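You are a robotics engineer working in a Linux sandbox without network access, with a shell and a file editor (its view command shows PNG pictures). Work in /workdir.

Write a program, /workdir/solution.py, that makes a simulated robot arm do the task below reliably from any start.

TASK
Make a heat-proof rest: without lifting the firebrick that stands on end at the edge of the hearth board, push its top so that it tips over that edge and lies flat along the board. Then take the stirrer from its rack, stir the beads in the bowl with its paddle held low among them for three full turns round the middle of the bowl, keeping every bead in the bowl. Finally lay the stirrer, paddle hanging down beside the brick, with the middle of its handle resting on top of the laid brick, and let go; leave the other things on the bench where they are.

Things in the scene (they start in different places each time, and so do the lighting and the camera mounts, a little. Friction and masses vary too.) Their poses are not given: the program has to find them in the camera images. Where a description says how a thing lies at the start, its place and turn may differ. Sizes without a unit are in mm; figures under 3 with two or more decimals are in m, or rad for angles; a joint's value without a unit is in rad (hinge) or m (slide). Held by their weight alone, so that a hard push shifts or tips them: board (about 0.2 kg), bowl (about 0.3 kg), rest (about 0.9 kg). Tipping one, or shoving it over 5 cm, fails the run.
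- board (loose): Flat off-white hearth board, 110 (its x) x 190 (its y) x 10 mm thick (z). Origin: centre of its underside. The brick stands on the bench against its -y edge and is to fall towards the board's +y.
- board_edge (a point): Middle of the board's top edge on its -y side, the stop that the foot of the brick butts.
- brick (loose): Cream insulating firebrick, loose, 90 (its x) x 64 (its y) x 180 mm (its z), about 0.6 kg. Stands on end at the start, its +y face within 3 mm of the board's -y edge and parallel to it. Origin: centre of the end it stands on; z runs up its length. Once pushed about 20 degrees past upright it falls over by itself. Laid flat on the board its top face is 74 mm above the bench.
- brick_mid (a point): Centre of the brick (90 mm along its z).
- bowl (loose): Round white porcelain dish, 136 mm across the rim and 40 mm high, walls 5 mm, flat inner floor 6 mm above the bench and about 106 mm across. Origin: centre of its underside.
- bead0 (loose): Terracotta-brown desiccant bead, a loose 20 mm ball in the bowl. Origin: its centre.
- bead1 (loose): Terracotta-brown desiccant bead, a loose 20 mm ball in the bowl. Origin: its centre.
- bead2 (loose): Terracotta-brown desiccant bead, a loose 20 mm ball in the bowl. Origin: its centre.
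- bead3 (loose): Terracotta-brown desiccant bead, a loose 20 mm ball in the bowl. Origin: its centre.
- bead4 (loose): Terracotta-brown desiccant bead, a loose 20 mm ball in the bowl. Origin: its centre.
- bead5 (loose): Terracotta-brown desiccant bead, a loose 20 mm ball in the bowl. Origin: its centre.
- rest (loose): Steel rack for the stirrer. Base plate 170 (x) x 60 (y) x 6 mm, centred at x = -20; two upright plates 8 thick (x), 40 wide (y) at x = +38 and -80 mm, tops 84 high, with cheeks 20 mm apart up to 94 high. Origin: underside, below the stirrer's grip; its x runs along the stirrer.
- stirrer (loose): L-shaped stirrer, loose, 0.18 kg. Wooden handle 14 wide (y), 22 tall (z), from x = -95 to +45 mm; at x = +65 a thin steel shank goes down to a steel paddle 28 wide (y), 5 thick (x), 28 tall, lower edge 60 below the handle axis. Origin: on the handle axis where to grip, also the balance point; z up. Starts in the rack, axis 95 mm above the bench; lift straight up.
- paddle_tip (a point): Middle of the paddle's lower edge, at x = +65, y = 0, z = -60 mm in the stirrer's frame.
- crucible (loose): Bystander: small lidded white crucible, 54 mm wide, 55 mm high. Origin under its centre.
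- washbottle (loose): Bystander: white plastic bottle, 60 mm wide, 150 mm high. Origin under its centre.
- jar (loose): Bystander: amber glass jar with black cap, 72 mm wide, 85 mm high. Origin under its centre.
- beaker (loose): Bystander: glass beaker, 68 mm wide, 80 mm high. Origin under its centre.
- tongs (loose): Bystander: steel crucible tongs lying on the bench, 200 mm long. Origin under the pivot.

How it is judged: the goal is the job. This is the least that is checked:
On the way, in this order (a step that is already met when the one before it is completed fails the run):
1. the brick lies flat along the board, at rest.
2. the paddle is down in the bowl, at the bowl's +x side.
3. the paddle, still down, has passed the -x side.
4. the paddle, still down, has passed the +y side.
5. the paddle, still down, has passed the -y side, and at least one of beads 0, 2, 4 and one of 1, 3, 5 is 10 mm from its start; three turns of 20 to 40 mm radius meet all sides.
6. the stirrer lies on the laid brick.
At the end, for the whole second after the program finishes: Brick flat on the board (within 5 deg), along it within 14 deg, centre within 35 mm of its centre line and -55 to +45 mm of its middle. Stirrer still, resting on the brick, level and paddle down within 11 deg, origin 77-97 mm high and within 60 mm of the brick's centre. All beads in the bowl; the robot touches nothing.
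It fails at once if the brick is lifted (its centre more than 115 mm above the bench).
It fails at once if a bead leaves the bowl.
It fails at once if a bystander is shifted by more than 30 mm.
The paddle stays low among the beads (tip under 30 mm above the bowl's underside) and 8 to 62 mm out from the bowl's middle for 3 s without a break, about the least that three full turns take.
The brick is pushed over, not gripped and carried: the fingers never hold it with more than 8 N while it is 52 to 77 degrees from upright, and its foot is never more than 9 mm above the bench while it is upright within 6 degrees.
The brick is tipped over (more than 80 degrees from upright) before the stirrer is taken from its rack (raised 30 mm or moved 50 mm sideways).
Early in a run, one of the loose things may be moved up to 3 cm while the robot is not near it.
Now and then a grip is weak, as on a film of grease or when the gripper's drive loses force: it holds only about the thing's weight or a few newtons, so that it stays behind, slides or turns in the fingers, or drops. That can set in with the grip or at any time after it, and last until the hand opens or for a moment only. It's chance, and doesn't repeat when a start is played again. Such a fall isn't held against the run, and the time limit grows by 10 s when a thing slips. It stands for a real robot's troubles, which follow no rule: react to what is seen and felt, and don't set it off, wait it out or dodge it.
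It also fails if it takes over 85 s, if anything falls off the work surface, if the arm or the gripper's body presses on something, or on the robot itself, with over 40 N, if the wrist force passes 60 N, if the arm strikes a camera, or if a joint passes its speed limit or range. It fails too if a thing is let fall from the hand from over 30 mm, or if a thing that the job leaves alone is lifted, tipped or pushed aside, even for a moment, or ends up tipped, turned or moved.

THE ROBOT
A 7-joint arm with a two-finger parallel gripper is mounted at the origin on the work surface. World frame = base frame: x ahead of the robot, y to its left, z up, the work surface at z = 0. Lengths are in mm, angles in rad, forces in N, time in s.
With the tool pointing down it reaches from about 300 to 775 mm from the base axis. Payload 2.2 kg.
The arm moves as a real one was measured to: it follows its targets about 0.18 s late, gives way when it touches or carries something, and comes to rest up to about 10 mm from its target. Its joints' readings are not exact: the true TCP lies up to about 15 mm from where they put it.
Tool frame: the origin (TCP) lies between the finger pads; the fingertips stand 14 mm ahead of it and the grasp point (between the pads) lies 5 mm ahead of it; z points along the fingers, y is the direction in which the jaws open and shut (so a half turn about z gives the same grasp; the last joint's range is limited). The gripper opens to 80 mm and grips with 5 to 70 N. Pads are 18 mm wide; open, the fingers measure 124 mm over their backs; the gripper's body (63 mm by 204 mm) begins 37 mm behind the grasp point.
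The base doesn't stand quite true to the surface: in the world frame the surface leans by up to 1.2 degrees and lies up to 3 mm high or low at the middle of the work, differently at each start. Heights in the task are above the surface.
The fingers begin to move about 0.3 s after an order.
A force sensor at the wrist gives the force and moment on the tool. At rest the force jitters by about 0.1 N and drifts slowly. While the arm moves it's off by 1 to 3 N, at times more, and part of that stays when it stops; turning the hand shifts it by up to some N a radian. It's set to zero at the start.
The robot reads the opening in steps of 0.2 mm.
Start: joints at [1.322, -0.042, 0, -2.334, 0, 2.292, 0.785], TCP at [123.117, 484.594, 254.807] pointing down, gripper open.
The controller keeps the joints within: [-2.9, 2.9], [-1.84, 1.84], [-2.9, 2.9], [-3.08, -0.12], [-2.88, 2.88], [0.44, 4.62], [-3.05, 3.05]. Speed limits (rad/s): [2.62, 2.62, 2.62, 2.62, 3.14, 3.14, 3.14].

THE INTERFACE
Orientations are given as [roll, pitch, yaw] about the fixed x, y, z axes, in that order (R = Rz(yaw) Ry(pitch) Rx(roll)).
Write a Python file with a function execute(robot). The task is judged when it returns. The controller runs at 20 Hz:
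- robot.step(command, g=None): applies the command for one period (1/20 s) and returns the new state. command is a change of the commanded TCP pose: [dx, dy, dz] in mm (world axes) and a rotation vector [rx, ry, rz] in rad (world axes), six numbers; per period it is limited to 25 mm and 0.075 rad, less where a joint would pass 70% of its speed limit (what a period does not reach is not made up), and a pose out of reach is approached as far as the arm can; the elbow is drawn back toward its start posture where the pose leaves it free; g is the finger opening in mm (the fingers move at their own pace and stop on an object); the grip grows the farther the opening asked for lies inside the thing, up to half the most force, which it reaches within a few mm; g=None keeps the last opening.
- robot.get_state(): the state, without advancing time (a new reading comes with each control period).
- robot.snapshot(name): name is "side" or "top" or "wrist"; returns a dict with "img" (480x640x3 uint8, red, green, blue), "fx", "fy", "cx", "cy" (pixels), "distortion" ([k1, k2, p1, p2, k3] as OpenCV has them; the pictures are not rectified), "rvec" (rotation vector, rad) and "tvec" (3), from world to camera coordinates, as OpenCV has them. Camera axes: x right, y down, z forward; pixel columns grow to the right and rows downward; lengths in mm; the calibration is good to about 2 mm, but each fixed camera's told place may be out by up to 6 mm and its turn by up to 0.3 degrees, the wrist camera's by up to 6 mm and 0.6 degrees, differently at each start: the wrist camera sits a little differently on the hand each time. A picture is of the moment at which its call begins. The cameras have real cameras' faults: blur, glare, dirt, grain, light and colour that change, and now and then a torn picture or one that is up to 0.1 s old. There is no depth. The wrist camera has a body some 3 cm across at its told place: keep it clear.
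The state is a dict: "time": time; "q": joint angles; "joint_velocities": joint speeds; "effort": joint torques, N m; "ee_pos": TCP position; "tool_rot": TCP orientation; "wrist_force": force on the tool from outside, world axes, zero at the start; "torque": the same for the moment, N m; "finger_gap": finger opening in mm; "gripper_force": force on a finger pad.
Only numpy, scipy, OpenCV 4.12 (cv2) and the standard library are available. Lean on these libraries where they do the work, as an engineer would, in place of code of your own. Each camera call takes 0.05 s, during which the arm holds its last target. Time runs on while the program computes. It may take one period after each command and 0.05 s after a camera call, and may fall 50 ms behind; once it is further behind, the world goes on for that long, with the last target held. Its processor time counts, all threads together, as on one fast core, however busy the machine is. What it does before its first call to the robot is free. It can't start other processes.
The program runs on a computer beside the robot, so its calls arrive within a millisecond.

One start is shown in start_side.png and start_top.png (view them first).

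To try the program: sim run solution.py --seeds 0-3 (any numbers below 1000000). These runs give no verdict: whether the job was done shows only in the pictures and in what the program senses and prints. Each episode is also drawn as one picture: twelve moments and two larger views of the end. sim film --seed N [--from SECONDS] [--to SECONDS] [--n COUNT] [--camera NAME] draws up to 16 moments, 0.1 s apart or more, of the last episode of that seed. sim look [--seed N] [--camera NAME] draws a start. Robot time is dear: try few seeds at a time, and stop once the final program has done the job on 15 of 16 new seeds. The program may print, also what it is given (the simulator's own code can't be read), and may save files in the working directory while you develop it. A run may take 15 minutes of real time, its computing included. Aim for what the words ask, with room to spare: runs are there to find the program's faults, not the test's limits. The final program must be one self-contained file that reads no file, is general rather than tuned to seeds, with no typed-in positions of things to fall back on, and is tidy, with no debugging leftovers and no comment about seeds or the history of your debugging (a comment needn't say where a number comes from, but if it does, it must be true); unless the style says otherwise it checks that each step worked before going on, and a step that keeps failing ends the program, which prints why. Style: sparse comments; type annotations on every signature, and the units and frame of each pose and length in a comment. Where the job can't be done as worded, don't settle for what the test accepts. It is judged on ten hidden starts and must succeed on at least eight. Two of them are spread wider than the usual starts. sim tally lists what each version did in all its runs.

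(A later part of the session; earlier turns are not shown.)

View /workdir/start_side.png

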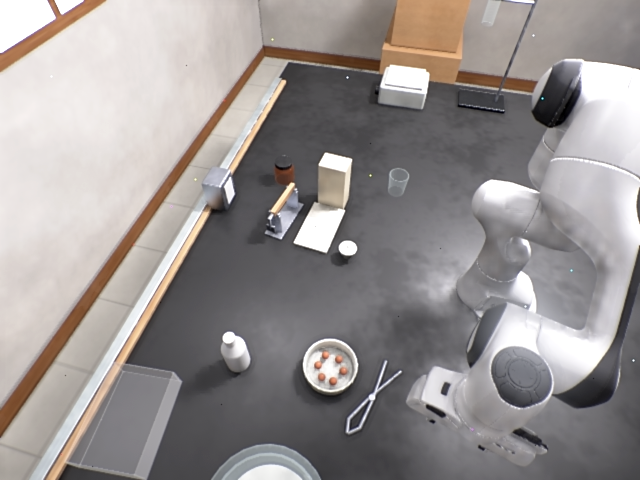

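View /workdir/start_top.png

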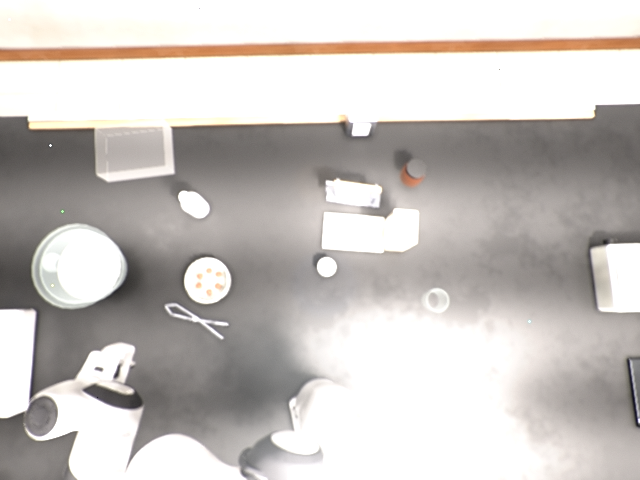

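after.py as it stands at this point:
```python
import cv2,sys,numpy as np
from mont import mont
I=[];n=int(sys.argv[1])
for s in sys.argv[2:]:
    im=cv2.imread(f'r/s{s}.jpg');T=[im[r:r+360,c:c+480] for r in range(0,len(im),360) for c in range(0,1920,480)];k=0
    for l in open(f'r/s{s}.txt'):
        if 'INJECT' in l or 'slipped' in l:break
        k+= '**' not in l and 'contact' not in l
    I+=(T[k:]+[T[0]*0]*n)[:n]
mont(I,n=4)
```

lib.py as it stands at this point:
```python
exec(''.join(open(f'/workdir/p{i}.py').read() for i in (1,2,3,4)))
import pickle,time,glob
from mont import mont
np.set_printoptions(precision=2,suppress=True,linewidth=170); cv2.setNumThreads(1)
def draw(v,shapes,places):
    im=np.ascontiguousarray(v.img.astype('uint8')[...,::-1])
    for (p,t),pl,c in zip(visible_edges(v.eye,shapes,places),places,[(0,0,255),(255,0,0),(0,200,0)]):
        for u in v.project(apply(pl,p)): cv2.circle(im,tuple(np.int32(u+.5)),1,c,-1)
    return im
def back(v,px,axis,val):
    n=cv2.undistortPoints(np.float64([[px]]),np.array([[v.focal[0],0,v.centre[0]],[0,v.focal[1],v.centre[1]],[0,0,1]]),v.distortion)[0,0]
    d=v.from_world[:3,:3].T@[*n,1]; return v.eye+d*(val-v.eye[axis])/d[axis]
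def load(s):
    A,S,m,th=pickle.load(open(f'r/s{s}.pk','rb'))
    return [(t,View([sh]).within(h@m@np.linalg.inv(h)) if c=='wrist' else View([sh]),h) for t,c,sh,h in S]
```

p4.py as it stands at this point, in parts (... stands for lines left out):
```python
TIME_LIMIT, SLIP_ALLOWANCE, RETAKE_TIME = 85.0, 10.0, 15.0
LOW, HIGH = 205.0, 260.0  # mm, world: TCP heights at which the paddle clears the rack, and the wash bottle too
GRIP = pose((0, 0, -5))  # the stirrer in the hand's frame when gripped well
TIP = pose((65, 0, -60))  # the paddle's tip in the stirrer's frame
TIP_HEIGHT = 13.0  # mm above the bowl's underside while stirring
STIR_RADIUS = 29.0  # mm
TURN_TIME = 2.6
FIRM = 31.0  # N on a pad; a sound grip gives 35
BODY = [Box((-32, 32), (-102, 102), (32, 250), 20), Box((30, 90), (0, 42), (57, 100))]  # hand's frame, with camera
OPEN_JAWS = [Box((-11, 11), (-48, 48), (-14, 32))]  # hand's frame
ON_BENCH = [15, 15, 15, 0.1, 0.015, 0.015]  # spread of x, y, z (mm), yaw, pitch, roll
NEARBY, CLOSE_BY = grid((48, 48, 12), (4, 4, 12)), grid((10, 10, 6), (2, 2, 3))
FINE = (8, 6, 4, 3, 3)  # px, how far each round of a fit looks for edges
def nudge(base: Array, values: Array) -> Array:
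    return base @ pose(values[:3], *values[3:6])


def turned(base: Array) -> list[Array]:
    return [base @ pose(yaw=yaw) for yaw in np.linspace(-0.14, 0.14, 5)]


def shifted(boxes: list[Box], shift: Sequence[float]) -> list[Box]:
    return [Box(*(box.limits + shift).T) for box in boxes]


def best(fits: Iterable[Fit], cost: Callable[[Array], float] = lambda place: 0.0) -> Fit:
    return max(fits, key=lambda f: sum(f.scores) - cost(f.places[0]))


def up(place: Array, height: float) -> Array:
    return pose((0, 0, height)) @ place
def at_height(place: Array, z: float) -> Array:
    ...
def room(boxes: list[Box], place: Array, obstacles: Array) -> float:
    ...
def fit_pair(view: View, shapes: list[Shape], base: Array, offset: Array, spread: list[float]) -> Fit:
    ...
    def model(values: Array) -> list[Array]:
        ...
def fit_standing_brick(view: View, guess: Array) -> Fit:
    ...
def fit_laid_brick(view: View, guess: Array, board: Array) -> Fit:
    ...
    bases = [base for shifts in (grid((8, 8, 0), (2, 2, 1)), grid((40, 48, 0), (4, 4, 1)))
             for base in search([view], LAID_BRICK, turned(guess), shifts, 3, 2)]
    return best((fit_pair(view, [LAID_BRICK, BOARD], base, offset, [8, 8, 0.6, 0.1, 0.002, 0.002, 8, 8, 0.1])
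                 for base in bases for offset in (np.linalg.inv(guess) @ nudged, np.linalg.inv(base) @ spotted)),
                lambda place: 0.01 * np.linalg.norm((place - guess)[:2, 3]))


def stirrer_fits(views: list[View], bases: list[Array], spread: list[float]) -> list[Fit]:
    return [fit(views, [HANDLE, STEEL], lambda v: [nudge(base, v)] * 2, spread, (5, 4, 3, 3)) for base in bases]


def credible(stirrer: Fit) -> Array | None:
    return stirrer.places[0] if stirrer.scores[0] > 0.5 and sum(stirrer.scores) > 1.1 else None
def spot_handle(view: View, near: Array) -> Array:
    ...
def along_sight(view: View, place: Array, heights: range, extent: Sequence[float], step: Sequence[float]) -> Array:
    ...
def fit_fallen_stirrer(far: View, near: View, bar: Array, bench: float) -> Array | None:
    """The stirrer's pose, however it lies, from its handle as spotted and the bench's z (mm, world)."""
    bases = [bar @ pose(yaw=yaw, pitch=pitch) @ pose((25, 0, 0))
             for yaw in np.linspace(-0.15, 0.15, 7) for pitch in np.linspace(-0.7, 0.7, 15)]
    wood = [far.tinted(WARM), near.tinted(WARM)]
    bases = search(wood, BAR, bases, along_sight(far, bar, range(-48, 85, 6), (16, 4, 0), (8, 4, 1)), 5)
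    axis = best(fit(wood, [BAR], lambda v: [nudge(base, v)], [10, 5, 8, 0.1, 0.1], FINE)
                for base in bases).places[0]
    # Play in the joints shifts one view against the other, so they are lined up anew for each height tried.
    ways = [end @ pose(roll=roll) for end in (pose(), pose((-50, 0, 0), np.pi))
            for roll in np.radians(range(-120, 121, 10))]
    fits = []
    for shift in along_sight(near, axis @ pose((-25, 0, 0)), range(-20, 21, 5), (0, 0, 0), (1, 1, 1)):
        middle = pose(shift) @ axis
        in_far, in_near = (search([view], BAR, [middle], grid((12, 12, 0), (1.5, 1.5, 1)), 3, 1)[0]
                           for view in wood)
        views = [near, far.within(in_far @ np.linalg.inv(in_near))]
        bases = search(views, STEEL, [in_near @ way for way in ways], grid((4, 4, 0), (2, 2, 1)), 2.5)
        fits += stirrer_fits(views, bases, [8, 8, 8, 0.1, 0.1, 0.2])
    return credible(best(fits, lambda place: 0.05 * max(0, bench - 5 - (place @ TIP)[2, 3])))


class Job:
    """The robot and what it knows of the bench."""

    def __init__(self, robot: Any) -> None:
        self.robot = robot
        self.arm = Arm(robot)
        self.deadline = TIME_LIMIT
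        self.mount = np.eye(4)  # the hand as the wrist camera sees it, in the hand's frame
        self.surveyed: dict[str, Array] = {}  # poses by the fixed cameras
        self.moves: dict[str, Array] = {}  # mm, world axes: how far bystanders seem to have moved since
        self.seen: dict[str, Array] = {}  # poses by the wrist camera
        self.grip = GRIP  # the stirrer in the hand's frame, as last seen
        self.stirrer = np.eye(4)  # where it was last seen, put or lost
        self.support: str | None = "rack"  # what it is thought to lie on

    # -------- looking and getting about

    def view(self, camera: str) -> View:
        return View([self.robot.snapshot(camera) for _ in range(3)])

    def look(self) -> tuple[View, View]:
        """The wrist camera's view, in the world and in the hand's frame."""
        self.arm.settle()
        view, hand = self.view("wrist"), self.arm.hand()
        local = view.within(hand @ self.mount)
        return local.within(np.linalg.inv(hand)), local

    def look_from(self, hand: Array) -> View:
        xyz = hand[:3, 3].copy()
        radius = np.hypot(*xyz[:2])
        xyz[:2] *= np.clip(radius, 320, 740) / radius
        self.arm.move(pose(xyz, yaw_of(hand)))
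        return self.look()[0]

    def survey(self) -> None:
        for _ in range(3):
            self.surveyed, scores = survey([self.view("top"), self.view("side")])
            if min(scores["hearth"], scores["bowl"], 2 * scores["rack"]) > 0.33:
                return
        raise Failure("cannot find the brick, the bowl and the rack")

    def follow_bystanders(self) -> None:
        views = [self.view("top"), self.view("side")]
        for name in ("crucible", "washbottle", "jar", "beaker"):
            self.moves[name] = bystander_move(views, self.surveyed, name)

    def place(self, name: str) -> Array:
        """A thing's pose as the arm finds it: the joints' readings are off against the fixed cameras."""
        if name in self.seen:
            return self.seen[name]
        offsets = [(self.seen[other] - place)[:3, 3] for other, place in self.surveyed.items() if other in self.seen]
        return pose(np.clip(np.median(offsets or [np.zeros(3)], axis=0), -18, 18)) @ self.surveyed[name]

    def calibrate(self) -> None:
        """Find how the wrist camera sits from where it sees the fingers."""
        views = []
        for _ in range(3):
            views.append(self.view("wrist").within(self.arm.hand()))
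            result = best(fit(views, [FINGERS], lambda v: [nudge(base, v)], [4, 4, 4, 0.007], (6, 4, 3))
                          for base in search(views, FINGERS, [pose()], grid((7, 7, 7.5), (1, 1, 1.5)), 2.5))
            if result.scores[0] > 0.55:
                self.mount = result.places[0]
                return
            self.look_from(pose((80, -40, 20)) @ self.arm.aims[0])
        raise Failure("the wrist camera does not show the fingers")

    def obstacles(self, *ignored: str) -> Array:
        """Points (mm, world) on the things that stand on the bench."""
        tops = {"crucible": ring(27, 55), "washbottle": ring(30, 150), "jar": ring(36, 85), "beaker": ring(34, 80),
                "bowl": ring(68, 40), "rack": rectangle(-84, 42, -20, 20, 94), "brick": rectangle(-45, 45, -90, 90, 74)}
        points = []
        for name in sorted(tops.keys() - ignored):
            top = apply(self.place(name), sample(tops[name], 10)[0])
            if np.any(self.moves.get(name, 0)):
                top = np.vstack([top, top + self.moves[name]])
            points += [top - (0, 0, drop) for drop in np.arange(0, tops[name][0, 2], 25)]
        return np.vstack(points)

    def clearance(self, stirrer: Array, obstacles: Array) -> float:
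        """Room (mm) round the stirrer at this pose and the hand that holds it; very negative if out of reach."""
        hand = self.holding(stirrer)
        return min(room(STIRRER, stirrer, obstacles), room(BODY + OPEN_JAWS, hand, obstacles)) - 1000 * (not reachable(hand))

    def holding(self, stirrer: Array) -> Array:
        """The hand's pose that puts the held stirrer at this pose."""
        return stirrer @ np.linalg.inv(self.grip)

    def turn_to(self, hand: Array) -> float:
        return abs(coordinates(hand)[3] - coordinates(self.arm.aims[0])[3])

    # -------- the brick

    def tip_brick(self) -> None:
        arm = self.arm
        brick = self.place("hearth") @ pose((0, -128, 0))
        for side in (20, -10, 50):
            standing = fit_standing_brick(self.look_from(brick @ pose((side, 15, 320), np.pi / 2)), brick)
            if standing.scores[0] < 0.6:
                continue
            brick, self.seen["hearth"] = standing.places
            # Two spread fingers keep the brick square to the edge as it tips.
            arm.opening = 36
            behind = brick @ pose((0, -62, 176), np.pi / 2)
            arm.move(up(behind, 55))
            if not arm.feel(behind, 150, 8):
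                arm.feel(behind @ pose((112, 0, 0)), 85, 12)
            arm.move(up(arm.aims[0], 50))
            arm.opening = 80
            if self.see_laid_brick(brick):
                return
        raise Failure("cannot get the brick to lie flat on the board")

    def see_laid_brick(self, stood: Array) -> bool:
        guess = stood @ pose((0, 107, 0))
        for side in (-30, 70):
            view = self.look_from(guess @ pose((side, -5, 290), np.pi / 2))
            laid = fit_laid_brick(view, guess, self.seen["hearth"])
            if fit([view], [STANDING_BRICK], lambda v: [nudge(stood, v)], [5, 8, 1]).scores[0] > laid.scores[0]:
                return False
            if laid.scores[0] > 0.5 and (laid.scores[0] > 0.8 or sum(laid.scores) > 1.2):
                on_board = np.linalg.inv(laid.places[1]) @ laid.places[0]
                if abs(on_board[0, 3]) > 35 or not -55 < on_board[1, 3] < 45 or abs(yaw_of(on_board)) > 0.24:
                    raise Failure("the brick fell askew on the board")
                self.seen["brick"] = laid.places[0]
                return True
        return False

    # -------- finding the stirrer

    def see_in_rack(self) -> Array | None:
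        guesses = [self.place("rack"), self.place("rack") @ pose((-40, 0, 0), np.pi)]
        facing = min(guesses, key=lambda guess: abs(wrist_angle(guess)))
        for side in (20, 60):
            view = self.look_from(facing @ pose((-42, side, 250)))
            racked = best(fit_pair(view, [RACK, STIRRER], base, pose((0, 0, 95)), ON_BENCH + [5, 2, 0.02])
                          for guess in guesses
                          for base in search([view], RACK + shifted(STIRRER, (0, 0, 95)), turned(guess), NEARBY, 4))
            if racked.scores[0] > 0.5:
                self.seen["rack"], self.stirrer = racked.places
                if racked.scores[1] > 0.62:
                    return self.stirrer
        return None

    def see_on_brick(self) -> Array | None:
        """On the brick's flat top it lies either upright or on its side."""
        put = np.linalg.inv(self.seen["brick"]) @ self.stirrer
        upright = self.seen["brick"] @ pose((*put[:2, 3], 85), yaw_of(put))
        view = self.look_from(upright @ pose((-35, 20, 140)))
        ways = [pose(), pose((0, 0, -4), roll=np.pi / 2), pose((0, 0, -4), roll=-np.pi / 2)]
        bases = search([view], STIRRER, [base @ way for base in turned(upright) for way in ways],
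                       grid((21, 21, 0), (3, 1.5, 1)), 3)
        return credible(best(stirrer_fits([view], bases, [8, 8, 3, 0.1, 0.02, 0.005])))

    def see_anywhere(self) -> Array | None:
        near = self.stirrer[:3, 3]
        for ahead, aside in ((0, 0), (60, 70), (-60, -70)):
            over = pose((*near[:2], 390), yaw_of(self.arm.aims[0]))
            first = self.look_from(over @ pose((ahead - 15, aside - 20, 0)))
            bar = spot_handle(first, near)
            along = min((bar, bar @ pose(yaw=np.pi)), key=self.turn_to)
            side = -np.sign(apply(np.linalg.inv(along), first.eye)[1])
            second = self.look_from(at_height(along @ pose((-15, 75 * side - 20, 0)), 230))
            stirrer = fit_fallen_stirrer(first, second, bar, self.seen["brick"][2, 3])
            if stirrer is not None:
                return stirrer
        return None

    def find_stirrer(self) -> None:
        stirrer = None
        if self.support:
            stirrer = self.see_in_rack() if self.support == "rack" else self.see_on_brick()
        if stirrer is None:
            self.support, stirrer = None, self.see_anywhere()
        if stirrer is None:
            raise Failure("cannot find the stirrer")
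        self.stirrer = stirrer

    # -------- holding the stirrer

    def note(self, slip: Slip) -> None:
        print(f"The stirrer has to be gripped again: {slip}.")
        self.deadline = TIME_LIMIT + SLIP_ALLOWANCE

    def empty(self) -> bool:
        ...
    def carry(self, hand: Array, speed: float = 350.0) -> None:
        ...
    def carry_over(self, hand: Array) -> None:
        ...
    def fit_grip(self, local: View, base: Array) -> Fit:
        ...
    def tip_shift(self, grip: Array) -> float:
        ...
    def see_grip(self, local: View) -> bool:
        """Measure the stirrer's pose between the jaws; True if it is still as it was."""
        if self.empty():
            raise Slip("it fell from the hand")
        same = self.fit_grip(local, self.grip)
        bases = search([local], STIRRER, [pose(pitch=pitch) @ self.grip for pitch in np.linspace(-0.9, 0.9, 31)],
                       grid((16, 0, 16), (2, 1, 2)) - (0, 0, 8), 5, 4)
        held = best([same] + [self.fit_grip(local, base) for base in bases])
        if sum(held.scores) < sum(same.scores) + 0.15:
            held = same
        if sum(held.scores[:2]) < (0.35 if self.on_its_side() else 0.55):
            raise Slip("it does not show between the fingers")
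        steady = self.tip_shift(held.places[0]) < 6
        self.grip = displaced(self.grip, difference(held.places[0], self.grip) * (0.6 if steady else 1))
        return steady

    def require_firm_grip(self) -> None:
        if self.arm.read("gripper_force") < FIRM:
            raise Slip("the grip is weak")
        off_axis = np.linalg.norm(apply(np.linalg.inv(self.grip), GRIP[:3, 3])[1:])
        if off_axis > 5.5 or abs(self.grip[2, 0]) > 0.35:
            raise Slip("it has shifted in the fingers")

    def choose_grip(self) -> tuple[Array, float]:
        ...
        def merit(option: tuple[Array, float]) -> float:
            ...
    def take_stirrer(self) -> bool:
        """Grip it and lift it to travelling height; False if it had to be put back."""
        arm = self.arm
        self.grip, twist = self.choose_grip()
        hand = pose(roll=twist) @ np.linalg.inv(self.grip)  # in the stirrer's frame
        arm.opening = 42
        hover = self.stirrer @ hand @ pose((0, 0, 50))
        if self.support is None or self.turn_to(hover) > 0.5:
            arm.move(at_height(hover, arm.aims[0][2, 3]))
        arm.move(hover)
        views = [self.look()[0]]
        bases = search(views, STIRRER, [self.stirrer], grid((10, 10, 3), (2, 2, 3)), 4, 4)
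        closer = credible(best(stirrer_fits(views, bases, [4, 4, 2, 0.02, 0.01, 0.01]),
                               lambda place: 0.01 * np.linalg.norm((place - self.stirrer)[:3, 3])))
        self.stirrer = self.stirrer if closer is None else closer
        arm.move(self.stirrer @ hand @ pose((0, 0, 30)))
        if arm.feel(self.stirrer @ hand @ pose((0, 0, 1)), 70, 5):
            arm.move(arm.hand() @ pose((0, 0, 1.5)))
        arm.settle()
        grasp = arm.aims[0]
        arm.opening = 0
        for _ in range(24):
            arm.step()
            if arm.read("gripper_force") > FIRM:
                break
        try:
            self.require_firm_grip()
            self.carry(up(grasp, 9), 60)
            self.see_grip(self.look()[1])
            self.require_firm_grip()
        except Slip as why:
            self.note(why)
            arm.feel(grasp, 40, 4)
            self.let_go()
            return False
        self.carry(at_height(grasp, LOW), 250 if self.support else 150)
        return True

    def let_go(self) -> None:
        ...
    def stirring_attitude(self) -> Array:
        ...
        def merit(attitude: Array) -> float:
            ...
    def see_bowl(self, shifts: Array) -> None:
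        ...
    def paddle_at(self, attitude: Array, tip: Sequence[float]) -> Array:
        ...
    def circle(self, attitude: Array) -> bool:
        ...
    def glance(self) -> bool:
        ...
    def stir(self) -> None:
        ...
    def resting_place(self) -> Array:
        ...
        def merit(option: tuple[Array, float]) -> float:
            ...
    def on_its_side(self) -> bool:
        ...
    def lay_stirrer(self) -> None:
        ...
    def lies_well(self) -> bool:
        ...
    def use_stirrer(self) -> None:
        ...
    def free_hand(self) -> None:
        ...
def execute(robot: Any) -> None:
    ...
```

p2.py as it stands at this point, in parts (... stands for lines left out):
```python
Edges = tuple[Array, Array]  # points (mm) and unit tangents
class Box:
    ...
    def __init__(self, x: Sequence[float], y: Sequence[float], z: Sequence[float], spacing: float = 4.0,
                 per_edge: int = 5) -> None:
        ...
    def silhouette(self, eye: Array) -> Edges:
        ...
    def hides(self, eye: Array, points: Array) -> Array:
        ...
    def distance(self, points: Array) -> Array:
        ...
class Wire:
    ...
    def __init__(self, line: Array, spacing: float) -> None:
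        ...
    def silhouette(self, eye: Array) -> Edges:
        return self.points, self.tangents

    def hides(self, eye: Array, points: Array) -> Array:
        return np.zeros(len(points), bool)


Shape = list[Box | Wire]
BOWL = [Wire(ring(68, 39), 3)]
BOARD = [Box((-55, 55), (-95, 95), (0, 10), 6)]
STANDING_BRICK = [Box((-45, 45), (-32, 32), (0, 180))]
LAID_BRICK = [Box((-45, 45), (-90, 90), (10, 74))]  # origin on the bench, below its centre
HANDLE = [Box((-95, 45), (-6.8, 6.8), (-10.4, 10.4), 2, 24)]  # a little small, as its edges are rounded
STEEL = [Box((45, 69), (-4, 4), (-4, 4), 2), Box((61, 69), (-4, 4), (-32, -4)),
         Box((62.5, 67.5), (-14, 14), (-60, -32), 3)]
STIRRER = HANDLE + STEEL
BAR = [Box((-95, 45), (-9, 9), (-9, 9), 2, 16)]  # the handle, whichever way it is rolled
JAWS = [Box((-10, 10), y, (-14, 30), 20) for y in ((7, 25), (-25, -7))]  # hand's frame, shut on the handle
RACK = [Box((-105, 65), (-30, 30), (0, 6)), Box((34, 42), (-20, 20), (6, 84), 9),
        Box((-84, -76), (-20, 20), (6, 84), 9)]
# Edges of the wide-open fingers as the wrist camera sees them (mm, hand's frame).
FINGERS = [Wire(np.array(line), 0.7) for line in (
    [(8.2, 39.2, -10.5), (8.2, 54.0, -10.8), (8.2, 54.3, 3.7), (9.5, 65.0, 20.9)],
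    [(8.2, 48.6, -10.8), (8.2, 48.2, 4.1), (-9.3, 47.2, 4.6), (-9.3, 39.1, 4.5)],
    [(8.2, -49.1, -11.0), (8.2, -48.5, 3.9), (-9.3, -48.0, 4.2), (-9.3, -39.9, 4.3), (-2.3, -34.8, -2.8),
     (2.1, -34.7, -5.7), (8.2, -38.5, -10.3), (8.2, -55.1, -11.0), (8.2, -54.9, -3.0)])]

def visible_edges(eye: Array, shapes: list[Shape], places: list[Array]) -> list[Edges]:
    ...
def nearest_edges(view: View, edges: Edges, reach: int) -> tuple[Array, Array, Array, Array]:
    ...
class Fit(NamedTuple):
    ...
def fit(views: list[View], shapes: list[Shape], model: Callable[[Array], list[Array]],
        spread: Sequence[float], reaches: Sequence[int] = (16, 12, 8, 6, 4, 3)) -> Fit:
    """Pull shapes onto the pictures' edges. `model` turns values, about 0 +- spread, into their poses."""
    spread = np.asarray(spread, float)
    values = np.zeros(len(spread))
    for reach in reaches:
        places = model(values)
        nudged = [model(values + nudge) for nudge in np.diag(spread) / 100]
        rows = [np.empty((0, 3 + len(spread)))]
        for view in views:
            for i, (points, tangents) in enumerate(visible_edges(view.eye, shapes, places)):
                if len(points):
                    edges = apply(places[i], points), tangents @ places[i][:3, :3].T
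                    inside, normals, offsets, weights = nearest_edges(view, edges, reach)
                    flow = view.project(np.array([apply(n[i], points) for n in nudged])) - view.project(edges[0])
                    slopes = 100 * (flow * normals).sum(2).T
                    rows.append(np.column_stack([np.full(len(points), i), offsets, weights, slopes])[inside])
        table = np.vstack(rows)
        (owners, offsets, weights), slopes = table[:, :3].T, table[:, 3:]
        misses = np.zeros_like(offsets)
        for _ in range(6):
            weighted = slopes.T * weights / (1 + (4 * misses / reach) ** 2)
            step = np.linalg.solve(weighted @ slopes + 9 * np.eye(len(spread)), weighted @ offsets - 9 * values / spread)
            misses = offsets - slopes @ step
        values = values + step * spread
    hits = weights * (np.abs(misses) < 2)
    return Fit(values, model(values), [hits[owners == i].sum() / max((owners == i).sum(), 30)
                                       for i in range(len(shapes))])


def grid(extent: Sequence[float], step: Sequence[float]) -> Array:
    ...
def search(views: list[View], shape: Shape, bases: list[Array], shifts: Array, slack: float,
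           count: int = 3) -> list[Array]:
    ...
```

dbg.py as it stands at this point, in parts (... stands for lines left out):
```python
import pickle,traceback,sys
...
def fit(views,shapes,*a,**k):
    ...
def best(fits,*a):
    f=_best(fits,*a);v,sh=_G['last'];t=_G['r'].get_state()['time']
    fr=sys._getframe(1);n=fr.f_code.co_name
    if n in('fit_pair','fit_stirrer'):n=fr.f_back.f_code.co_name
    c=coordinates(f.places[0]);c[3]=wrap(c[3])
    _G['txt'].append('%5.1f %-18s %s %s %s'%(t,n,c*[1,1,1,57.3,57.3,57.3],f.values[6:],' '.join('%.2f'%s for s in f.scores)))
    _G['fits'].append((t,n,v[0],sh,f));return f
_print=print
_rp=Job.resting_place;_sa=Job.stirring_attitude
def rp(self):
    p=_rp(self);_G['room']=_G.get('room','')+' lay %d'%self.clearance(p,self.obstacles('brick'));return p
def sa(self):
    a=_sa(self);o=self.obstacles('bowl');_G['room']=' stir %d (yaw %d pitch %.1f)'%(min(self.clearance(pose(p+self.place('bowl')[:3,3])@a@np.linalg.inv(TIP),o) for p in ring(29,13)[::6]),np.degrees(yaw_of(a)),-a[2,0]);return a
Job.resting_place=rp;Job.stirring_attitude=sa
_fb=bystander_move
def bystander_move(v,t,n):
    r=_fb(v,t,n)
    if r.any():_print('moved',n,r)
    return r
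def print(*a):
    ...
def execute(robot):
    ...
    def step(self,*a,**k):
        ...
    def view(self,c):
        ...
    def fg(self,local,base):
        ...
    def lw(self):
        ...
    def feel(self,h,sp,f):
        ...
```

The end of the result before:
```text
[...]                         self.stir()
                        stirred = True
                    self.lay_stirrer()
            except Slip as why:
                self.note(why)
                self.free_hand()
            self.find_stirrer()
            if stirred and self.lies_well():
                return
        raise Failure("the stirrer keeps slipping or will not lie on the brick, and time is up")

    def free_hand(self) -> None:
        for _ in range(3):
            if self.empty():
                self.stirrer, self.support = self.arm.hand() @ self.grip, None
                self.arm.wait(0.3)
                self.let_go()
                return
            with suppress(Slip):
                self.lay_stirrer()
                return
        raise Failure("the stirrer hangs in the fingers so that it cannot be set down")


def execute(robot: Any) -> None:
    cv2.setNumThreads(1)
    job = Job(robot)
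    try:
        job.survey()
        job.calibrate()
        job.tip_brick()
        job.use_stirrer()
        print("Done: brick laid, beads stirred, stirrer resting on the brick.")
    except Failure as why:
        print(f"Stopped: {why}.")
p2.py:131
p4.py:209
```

```bash
cd /workdir; head -12 r/s12.txt; for f in r/s*.txt; do echo -n "$f "; grep -m1 -h see_in_rack $f | cut -c25-45 | tr '\n' ' '; grep -m1 -h take_stirrer $f | cut -c25-48| tr '\n' ' ';  grep -m1 -h see_grip $f; done; python3 after.py 8 12
```

View /workdir/r/s12.jpg

```text
  1.0 calibrate          [ 2.4  0.2  1.7 -0.1  0.   0. ] [] 0.79
  5.8 fit_standing_brick [ 419.4 -277.1    8.4   -8.5   -0.5   -0.7] [-8.9 -0.9 -0. ] 0.76 1.00
 11.4 fit_laid_brick     [ 440.6 -174.2    7.2   -8.6   -0.5   -0.7] [ 1.6 -1.1  0. ] 0.92 1.00
 13.4 see_in_rack        [626.6 -97.4   4.3  63.2  -0.2  -1.1] [-1.3  0.8  0. ] 0.89 0.74
 15.2 take_stirrer       [627.7 -90.3  96.4  63.7  -0.1  -1.2] [] 0.81 0.61
 18.2 see_grip           [ 1.  -1.3  0.7 -0.4 -1.1  0.2] [] 0.59 0.42 0.10
 18.2 ** The stirrer has to be gripped again: it has shifted in the fingers.
 21.8 see_in_rack        [627.6 -98.1  11.5  62.8   0.3  -1.3] [ 2.8 -0.6  0. ] 0.87 0.92
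 23.5 take_stirrer       [628.  -90.5 110.2  63.2   0.2  -1.4] [] 0.92 0.56
 26.3 see_grip           [ 1.4  0.  -6.4 -0.1  0.4 -0.1] [] 0.84 0.63 0.10
 29.7 see_grip           [ 1.8  0.4 -5.6 -0.1  0.6 -0.1] [] 0.64 0.74 0.04
 29.8 see_bowl           [576.2 356.5   9.    0.    0.    0. ] [] 1.00 0.51
r/s0.txt  [679.8   2.1  14.3 107.  16.4 see_grip           [ 1.8  0.2 -4.9 -0.1  0.1  0.1] [] 0.73
r/s1.txt  [706.5  59.8   4.5    [704.8  65.7 103.5  82.  18.9 see_grip           [ 1.5  0.2 -9.8 -0.1  0.6  0. ] [] 0.77 0.80 0.04
r/s10.txt  [661.1 -89.5   7.4    [661.2 -85.9 108.   54.  17.0 see_grip           [ 2.2  0.6 -8.3 -0.2  0.7 -0.3] [] 0.88 0.71 0.10
r/s106.txt  [708.9   6.   10.6    [706.1  10.5 110.   95.  18.2 see_grip           [ 1.7  0.4 -5.6 -0.1 -0.2 -0.2] [] 0.90 0.68 0.10
r/s11.txt  [628.2 -98.8   7.5    [624.9 -93.  102.6  81.  16.7 see_grip           [ 0.5  0.2 -5.3 -0.2  0.2 -0.2] [] 0.90 0.67 0.05
r/s110.txt  [ 688.8 -126.     5.  [ 686.7 -120.9  102.3    18.0 see_grip           [ 1.7 -0.6 -1.3  0.2 -0.6 -0. ] [] 0.88 0.49 0.13
r/s116.txt  [ 690.2 -181.8   13.  [ 690.3 -174.5  111.2    22.6 see_grip           [ 0.6  0.5 -6.8 -0.1  0.4 -0.3] [] 0.71 0.67 0.08
r/s119.txt  [ 697.  -106.     7.  [ 694.3 -102.2  105.6    18.0 see_grip           [  2.    0.8 -11.8   0.1   1.3  -0.4] [] 0.68 0.57 0.15
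r/s12.txt  [626.6 -97.4   4.3    [627.7 -90.3  96.4  63.  18.2 see_grip           [ 1.  -1.3  0.7 -0.4 -1.1  0.2] [] 0.59 0.42 0.10
r/s124.txt  [633.  116.3   4.  1  [632.4 121.1 102.8 100.  18.6 see_grip           [ 2.6  0.3 -6.9  0.1 -0.   0. ] [] 0.87 0.65 0.07
r/s125.txt  [638.3 -22.    7.4    [636.9 -19.3 106.6  96.  16.9 see_grip           [ 1.6  0.4 -6.1  0.   0.2 -0.2] [] 0.86 0.79 0.08
r/s13.txt  [684.7  18.9   5.5    [682.5  21.2 101.4  81.  18.7 see_grip           [ 1.2  0.3 -3.8 -0.1 -0.5 -0. ] [] 0.86 0.75 0.13
r/s132.txt  [710.3 -70.2  12.2 1  [709.1 -63.5 111.9 103.  19.1 see_grip           [ 2.8  0.4 -5.8  0.1  0.7 -0.1] [] 0.88 0.74 0.08
r/s134.txt  [645.3 101.    5.4    [644.8 105.   96.6  93.  19.2 see_grip           [ 2.2  0.1 -2.   0.1 -0.4 -0.2] [] 0.76 0.62 0.12
r/s14.txt  [697.8  -6.2   9.4    [695.1   0.4 107.4  81.  18.8 see_grip           [ 2.5 -0.1 -5.8  0.1  0.4 -0.1] [] 0.88 0.78 0.09
r/s15.txt  [ 694.  -142.2    4.  [ 693.7 -137.3   99.6    16.9 see_grip           [ 0.2 -0.2 -3.2  0.1 -1.   0. ] [] 0.89 0.70 0.12
r/s16.txt  [603.5 -44.1   7.4 1  [601.5 -38.2 108.2 106.  19.4 see_grip           [ 1.6  0.2 -8.3 -0.1  0.7  0.2] [] 0.79 0.75 0.06
r/s17.txt  [679.3  -4.7   9.8    [676.   -1.5 105.7  68.  16.6 see_grip           [ 2.   0.3 -3.9  0.1 -0.8  0.1] [] 1.00 0.55 0.03
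r/s18.txt  [599.4  79.8   9.8    [596.1  87.1 102.9  95.  18.2 see_grip           [ 1.  -0.  -2.8  0.  -0.3 -0.1] [] 0.81 0.57 0.07
r/s19.txt  [658.7  15.5   9.7    [656.4  19.1 101.2  89.  19.1 see_grip           [ 2.9 -0.2 -1.2 -0.  -0.7  0.2] [] 0.78 0.48 0.07
r/s2.txt  [730.3 -18.2   9.7 129.  16.9 see_grip           [ 1.5  0.3 -3.2  0.   0.5 -0.1] [] 0.75
r/s20.txt  [683.5 -97.8  12.5 1  [683.1 -90.9 108.3 122.  18.9 see_grip           [ 2.5 -0.1 -5.6  0.1  0.5 -0.2] [] 0.76 0.69 0.10
r/s21.txt  [667.7 -26.1   6.2    [666.4 -22.3 105.4  88.  16.7 see_grip           [ 1.4  0.6 -6.   0.1  0.1 -0.2] [] 0.83 0.74 0.07
r/s22.txt  [ 674.8 -126.1    5.  [ 676.  -121.8  100.6    19.2 see_grip           [ 2.2  0.3 -3.8  0.   0.4 -0. ] [] 0.97 0.82 0.10
r/s23.txt  [ 701.8 -147.3   14.  [ 701.1 -140.4  110.4    17.9 see_grip           [ 1.3 -0.1 -6.4  0.2  0.6 -0.3] [] 0.86 0.79 0.07
r/s24.txt  [632.6  95.3  11.4    [628.6  97.3 110.4  65.  18.9 see_grip           [ 0.8  0.5 -5.6 -0.1 -0.4 -0.2] [] 0.83 0.76 0.08
r/s25.txt  [704.1 -92.    5.5 1  [705.9 -83.9 102.6 102.  17.4 see_grip           [ 1.8  0.1 -5.2 -0.1  0.9 -0.1] [] 0.85 0.73 0.10
r/s26.txt  [700.8  34.4   3.9    [699.4  41.4 103.6  85.  16.8 see_grip           [ 1.   0.3 -6.2 -0.3  0.7 -0.1] [] 0.79 0.57 0.03
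r/s27.txt  [725.2  12.2  12.9    [721.3  15.1 111.6  90.  18.8 see_grip           [ 1.8  0.4 -7.2  0.2 -0.4 -0.2] [] 0.73 0.77 0.05
r/s28.txt  [610.  111.   10.2 1  [609.2 115.2 104.  106.  16.5 see_grip           [ 1.2 -0.  -4.2  0.1  0.5  0. ] [] 0.41 0.35 0.10
r/s29.txt  [709.9  62.5   7.2    [709.5  67.   98.4  87.  17.9 see_grip           [ 2.3  0.  -0.8  0.1  0.6  0.2] [] 0.89 0.78 0.13
r/s3.txt  [725.8  42.1   5.2 1  [723.   49.  102.8 107.  19.1 see_grip           [ 2.9 -0.  -0.1  0.3 -0.3  0.4] [] 0.82 0.63 0.00
r/s4.txt  [661.6  52.6   8.  1  [659.2  60.7 104.8 128.  17.0 see_grip           [ 2.1  0.4 -4.2 -0.  -0.2  0.1] [] 0.87 0.71 0.04
r/s5.txt  [727.   30.6   8.4 1  [723.1  34.6 108.8 107.  17.8 see_grip           [ 2.8  0.1 -6.4  0.1  0.2 -0.2] [] 0.79 0.68 0.07
r/s6.txt  [654.4 120.3   8.2 1  [653.7 123.4 101.4 100.  16.5 see_grip           [ 1.4 -0.1 -2.  -0.2 -0.2 -0. ] [] 0.85 0.81 0.09
r/s7.txt  [633.3  29.6   9.6 1  [628.2  37.7 110.5 102.  18.2 see_grip           [ 3.7  0.1 -6.9  0.1 -0.1  0.3] [] 0.94 0.75 0.09
r/s8.txt  [634.2 124.4   4.5    [630.1 128.7 105.4  95.  15.8 see_grip           [ 2.3  0.1 -8.  -0.2  0.6 -0.1] [] 0.94 0.77 0.11
r/s9.txt  [717.7  62.5   3.5    [714.6  68.9  99.6  88.  18.6 see_grip           [ 0.6 -0.  -3.5 -0.  -0.  -0.1] [] 0.78 0.80 0.10
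```

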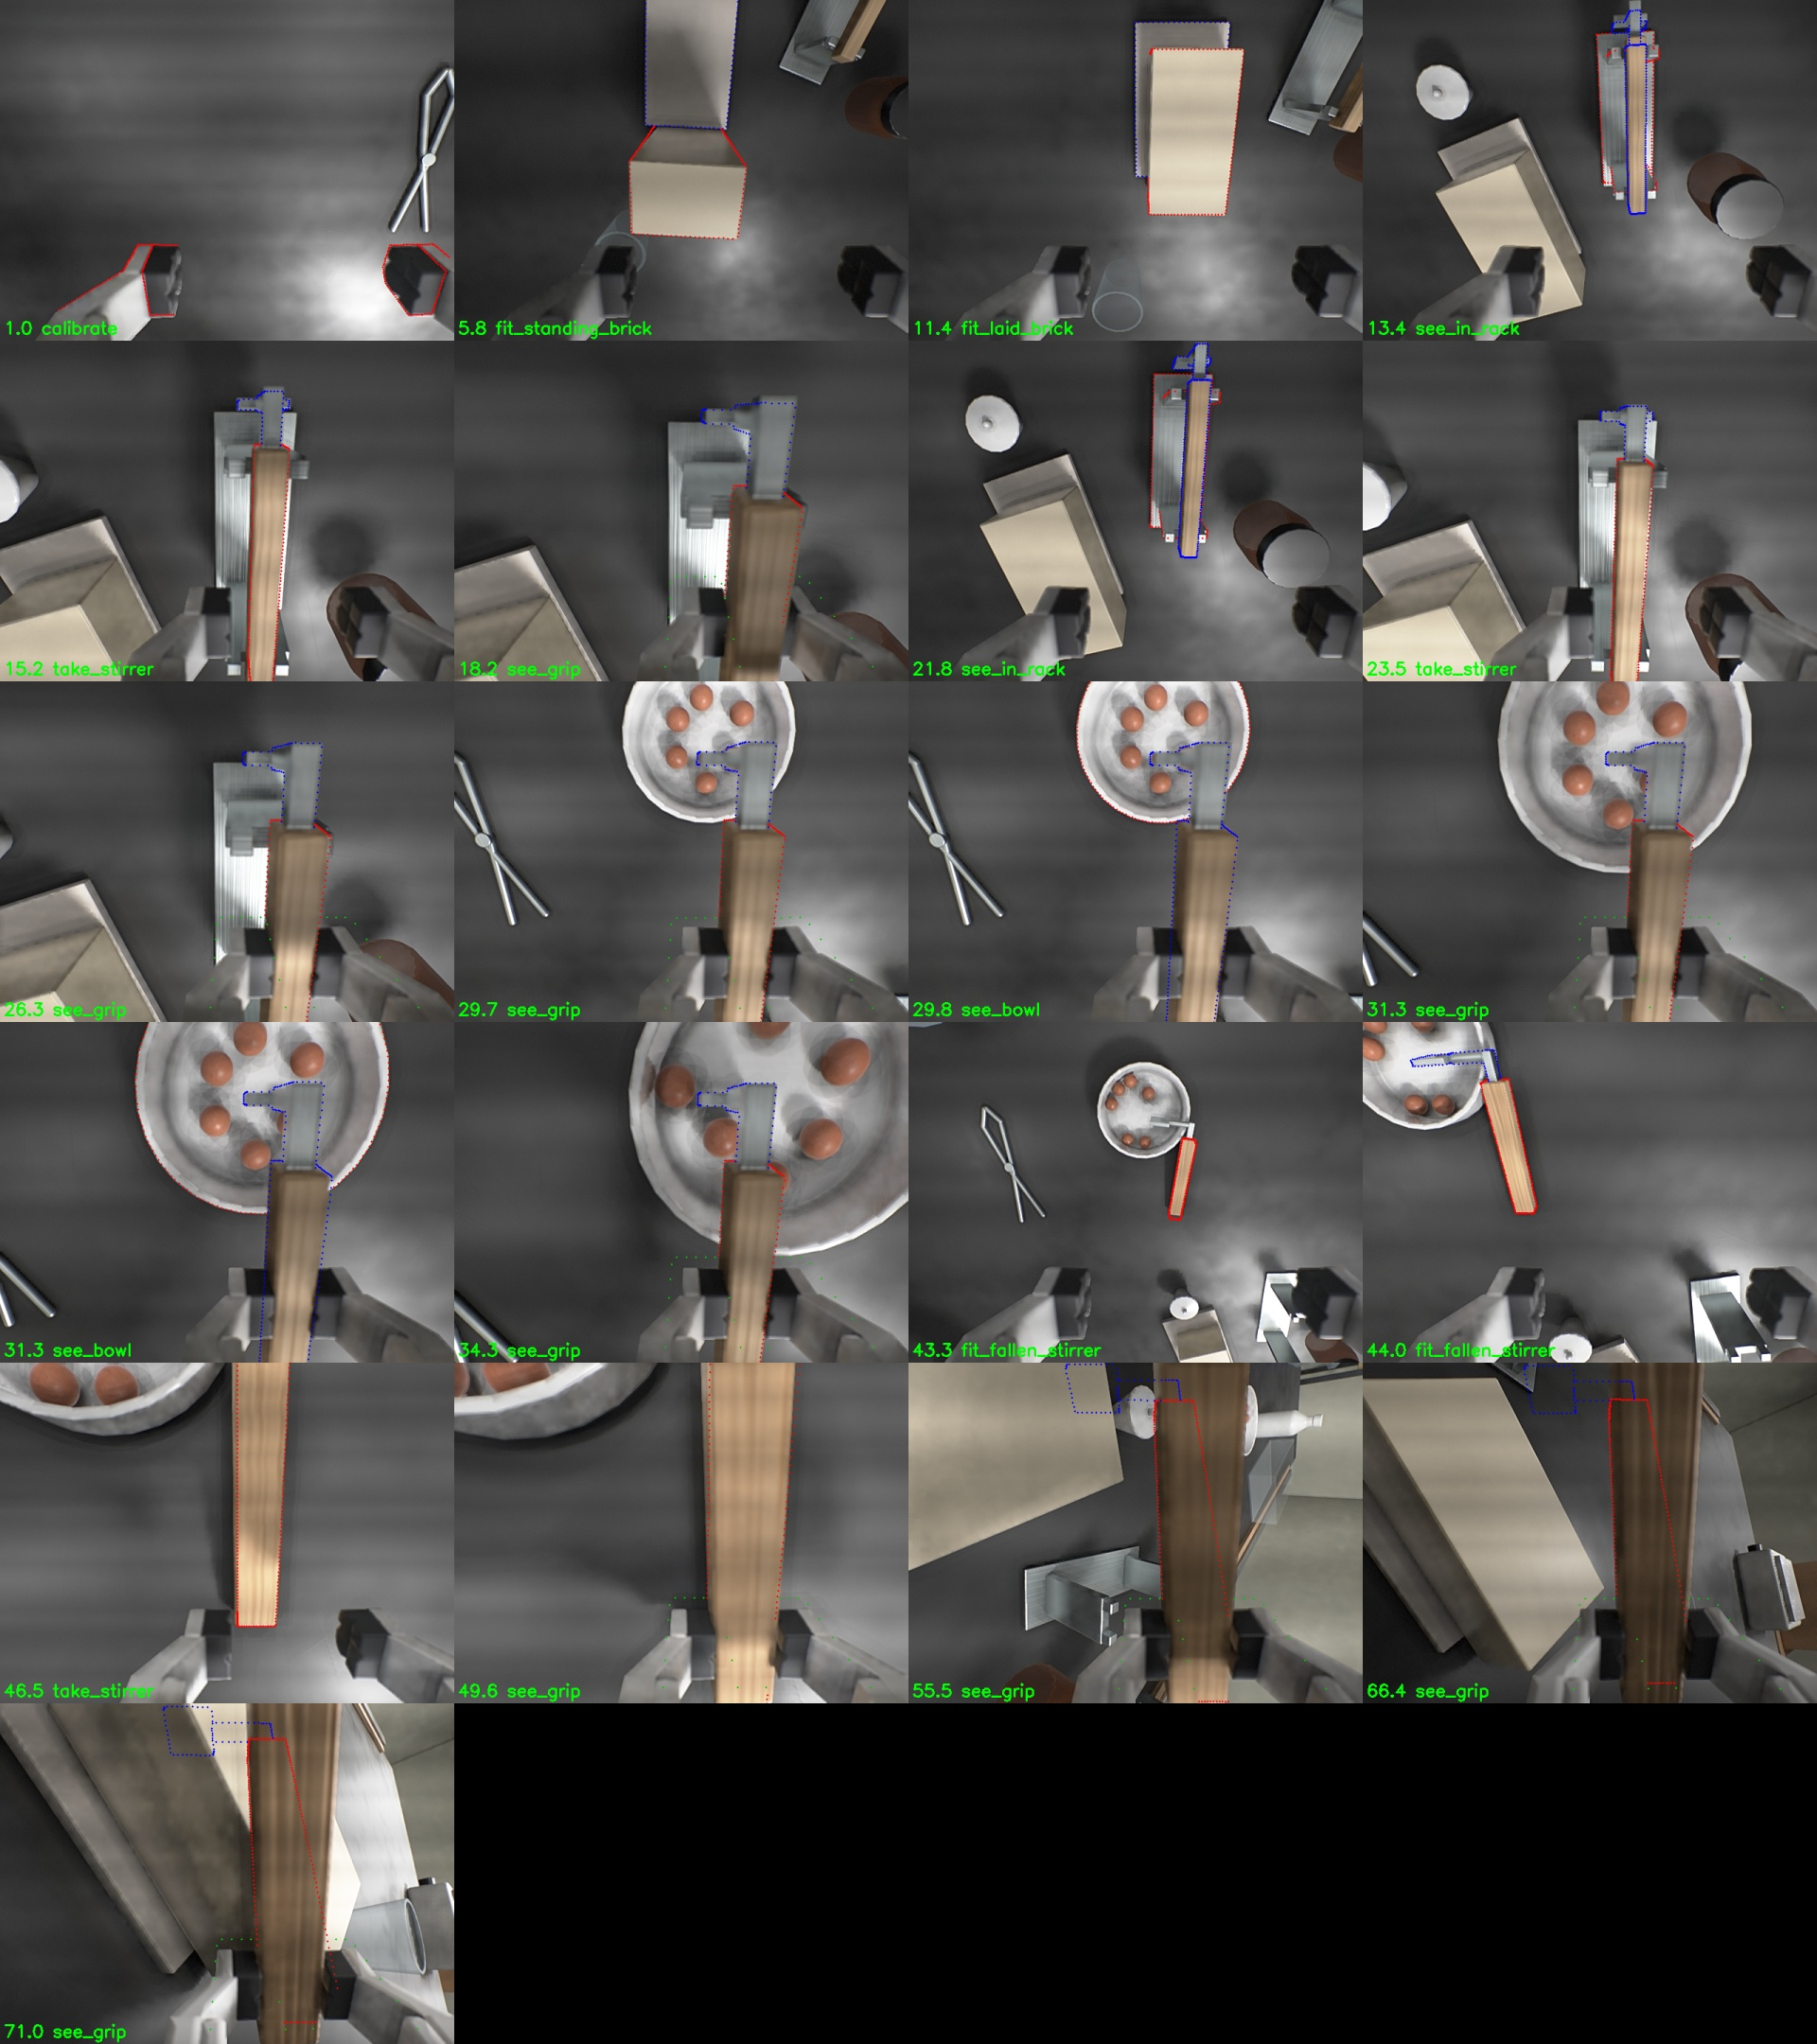

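```bash
cd /workdir; python3 - <<'E'
def sub(s,a,b):
    assert a in s,a
    return s.replace(a,b)
s=open('p4.py').read()
s=sub(s,"def stirrer_fits",'''def fit_racked(view: View, guess: Array) -> Fit:
    """The rack and the stirrer in it, from a guess of the rack's pose that is good to some 10 mm."""
    bases = [base for dz in (-9, -3, 3, 9)
             for base in search([view], RACKED, [up(guess, dz)], grid((12, 12, 0), (1.5, 1.5, 1)), 2.5, 1)]
    return best(fit_pair(view, [RACK, STIRRER], base, pose((0, 0, 95)), ON_BENCH + [3, 2, 0.02]) for base in bases)


def stirrer_fits''')
a=s.index("            racked = best(fit_pair");b=s.index("            if racked.scores[0] > 0.5")
s=s[:a]+'''            racked = best(fit_racked(view, base) for guess in guesses
                          for base in search([view], RACKED, turned(guess), NEARBY, 4, 2))
'''+s[b:]
s=sub(s,'''def shifted(boxes: list[Box], shift: Sequence[float]) -> list[Box]:
    return [Box(*(box.limits + shift).T) for box in boxes]


''','')
a=s.index("        views = [self.look()[0]]\n");b=s.index("        arm.move(self.stirrer @ hand @ pose((0, 0, 30)))")
s=s[:a]+"        self.see_closely()\n"+s[b:]
s=sub(s,"    # -------- holding the stirrer",'''    def see_closely(self) -> None:
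        """Refine the stirrer's pose from just above it, where play in the joints no longer tells."""
        view = self.look()[0]
        if self.support == "rack":
            racked = fit_racked(view, self.seen["rack"])
            closer = racked.places[1] if min(racked.scores) > 0.5 else None
        else:
            bases = search([view], STIRRER, [self.stirrer], grid((10, 10, 3), (2, 2, 3)), 4, 4)
            closer = credible(best(stirrer_fits([view], bases, [4, 4, 2, 0.02, 0.01, 0.01]),
                                   lambda place: 0.01 * np.linalg.norm((place - self.stirrer)[:3, 3])))
        if closer is not None:
            self.stirrer = closer

    # -------- holding the stirrer''')
a=s.index("        same = self.fit_grip(local");b=s.index('            raise Slip("it does not show')
s=s[:a]+'''        # Held on its side, its steel may be out of the picture: only the wood counts then.
        local, shape, parts = (local.tinted(WARM), HANDLE, 1) if self.on_its_side() else (local, STIRRER, 2)
        pitched = [pose(pitch=pitch) @ self.grip for pitch in np.linspace(-0.9, 0.9, 31)]
        bases = search([local], shape, pitched, grid((16, 0, 20), (2, 1, 2)) - (0, 0, 6), 5, 4)
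        bases += search([local], shape, [self.grip], grid((6, 1, 12), (1, 1, 1)), 3, 2)
        fits = [self.fit_grip(local, base) for base in [self.grip] + bases]
        held = max(fits, key=lambda f: sum(f.scores[:parts]) + 0.15 * (f is fits[0]))
        if np.mean(held.scores[:parts]) < 0.28:
'''+s[b:]
s=sub(s,'''        off_axis = np.linalg.norm(apply(np.linalg.inv(self.grip), GRIP[:3, 3])[1:])
        if off_axis > 5.5 or abs''','''        depth = self.grip[2, 3] - self.grip[0, 3] * self.grip[2, 0] / self.grip[0, 0] - GRIP[2, 3]  # mm, at the pads
        if not -5.5 < depth < 7 or abs''')
s=sub(s,"        return min(room(STIRRER, stirrer, obstacles), room(BODY + OPEN_JAWS, hand, obstacles)) - 1000 * (not reachable(hand))","        least = min(room(STIRRER, stirrer, obstacles), room(BODY + OPEN_JAWS, hand, obstacles))\n        return least - 1000 * (not reachable(hand))")
s=sub(s,"pose((-42, side, 250))","pose((-34, side, 250))")
open('p4.py','w').write(s)
s=open('p2.py').read()
s=sub(s,"Shape = list",'''def shifted(boxes: list[Box], shift: Sequence[float]) -> list[Box]:
    return [Box(*(box.limits + shift).T) for box in boxes]


Shape = list''')
s=sub(s,"# Edges of the wide","RACKED = RACK + shifted(STIRRER, (0, 0, 95))\n# Edges of the wide")
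s=sub(s,"            step = np.linalg.solve(weighted @ slopes + 9 * np.eye(len(spread)), weighted","            step = np.linalg.solve(weighted @ slopes + 9 * np.eye(len(spread)),\n                                   weighted")
open('p2.py','w').write(s)
s=open('dbg.py').read()
s=s.replace("    f=_best(fits,*a);","    f=_best(fits,*a)\n    if sys._getframe(2).f_code.co_name=='<genexpr>':return f\n    ")
s=s.replace("_print=print\n","""_print=print
_sg=Job.see_grip
def see_grip(self,local):
    try:return _sg(self,local)
    finally:best([fit([local],[HANDLE,STEEL,JAWS],lambda v:[self.grip]*2+[pose()],[1],(3,))])
Job.see_grip=see_grip
""",1)
open('dbg.py','w').write(s)
E
cat > t7.py <<'E'
from lib import *
import re
class FA:
    def read(s,k):return 14
R=[]
for f in sorted(glob.glob('r/s*.txt')):
    s=f[3:-4];T=open(f).read().split('\n');g=lambda k:[l for l in T if k in l and 'contact' not in l]
    if not g('see_in_rack') or s in('3',):continue
    V=load(s);at=lambda l:[x for x in V if x[0]<float(l[:5])+.06][-1];F,_=survey([V[0][1],V[1][1]])
    v=at(g('see_in_rack')[0])[1];t0=time.time()
    far=best(fit_racked(v,b) for gs in (F['rack'],F['rack']@pose((-40,0,0),np.pi)) for b in search([v],RACKED,turned(gs),NEARBY,4,2));dt=time.time()-t0
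    c=fit_racked(at(g('take_stirrer')[0])[1],far.places[0]);_,v,h=at(g('see_grip')[0])
    j=Job.__new__(Job);j.arm=FA();j.grip=GRIP
    try:
        for _ in range(3):j.see_grip(v.within(h))
    except Slip:print('slip')
    A=pickle.load(open(f'r/s{s}.pk','rb'))[0];k=np.argmax(A[:,20]>15)
    pz=c.places[1][2,3]-A[k,9];R.append(pz-j.grip[2,3])
    print(s,'far %.1f close %.1f'%(far.places[0][2,3],c.places[0][2,3]),np.array(far.scores+c.scores),'pred %.1f held %.1f'%(pz,j.grip[2,3]),np.array(j.fit_grip(v.within(h),j.grip).scores[:2]),'%.2f'%dt)
print(np.mean(R),np.std(R))
E
python3 t7.py
```

```text
1 far 4.3 close 7.7 [0.91 0.92 0.87 0.9 ] pred -8.9 held -7.5 [0.83 0.75] 0.46
10 far 7.3 close 8.6 [0.94 0.93 0.85 0.89] pred -10.9 held -8.4 [0.89 0.69] 0.45
106 far 10.5 close 14.4 [0.95 0.78 0.82 0.91] pred -5.6 held -5.4 [0.86 0.71] 0.44
11 far 7.8 close 7.4 [0.91 0.81 0.87 0.9 ] pred -5.4 held -5.2 [0.88 0.67] 0.52
110 far 11.6 close 10.3 [0.86 0.68 0.77 0.69] pred -3.0 held -0.9 [0.83 0.52] 0.49
116 far 10.1 close 13.6 [0.82 0.87 0.9  0.75] pred -8.9 held -7.5 [0.82 0.73] 0.48
119 far 7.3 close 9.4 [0.96 0.91 0.85 0.86] pred -6.4 held -15.5 [0.86 0.63] 0.47
12 far 11.2 close 12.2 [0.95 0.85 0.8  0.91] pred 4.8 held 6.8 [0.8  0.65] 0.46
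124 far 4.1 close 6.7 [0.91 0.91 0.88 0.86] pred -6.2 held -7.1 [0.87 0.65] 0.49
125 far 7.3 close 12.4 [0.95 0.92 0.81 0.85] pred -5.2 held -6.0 [0.9  0.86] 0.47
13 far 5.8 close 9.4 [0.92 0.92 0.77 0.92] pred -1.8 held -3.2 [0.93 0.82] 0.50
132 far 12.3 close 17.7 [0.91 0.77 0.63 0.91] pred -5.2 held -5.7 [0.87 0.75] 0.47
134 far 5.3 close 3.4 [0.9  0.78 0.9  0.77] pred -4.4 held -2.3 [0.7  0.66] 0.49
14 far 9.4 close 10.5 [0.92 0.76 0.85 0.74] pred -7.3 held -5.7 [0.87 0.77] 0.51
15 far 4.4 close 5.6 [0.92 0.84 0.93 0.87] pred -3.8 held -3.1 [0.86 0.7 ] 0.49
16 far 8.0 close 12.4 [0.89 0.92 0.83 0.85] pred -6.3 held -6.6 [0.77 0.66] 0.53
17 far 10.0 close 11.1 [0.92 0.97 0.82 0.84] pred -4.9 held -3.8 [0.96 0.53] 0.51
18 far 10.0 close 10.7 [0.9  0.94 0.87 0.77] pred -3.3 held -2.4 [0.83 0.56] 0.51
19 far 9.6 close 8.9 [0.9  0.71 0.86 0.77] pred -3.6 held -0.7 [0.8 0.5] 0.51
20 far 12.0 close 11.0 [0.83 0.89 0.76 0.89] pred -8.4 held -5.3 [0.83 0.81] 0.51
21 far 6.4 close 7.6 [0.93 0.87 0.77 0.85] pred -8.6 held -5.9 [0.85 0.76] 0.49
22 far 5.2 close 9.1 [0.91 0.91 0.86 0.87] pred -2.4 held -3.4 [0.99 0.85] 0.50
23 far 13.6 close 17.1 [0.92 0.92 0.8  0.88] pred -4.5 held -6.4 [0.86 0.77] 0.48
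24 far 19.8 close 14.9 [0.77 0.74 0.8  0.7 ] pred -6.9 held -5.4 [0.8  0.72] 0.51
25 far 5.4 close 5.9 [0.9  0.74 0.87 0.73] pred -8.1 held -5.0 [0.85 0.73] 0.55
26 far 3.7 close 7.1 [0.93 0.91 0.8  0.83] pred -7.5 held -6.1 [0.81 0.64] 0.57
27 far 13.1 close 16.7 [0.87 0.87 0.77 0.71] pred -6.9 held -7.2 [0.73 0.79] 0.55
28 far 10.2 close -2.7 [0.9  0.85 0.72 0.7 ] pred -19.2 held -4.1 [0.49 0.44] 0.53
29 far 7.5 close 11.1 [0.95 0.88 0.82 0.87] pred 1.8 held -0.2 [0.91 0.79] 0.55
4 far 7.9 close 11.6 [0.9  0.93 0.85 0.82] pred -3.1 held -4.1 [0.86 0.69] 0.54
5 far 8.8 close 12.0 [0.95 0.92 0.83 0.78] pred -6.3 held -7.7 [0.85 0.72] 0.61
6 far 8.5 close 11.2 [0.9  0.91 0.76 0.82] pred 0.0 held -1.5 [0.93 0.76] 0.59
7 far 10.8 close 13.0 [0.99 0.79 0.91 0.88] pred -7.5 held -5.9 [0.89 0.76] 0.64
8 far 5.7 close 7.0 [0.92 0.94 0.88 0.76] pred -8.7 held -6.3 [0.89 0.74] 0.59
9 far 4.3 close 5.9 [0.95 0.92 0.83 0.84] pred -2.9 held -2.9 [0.93 0.72] 0.54
-0.7843061740334291 3.3006854699993173
```

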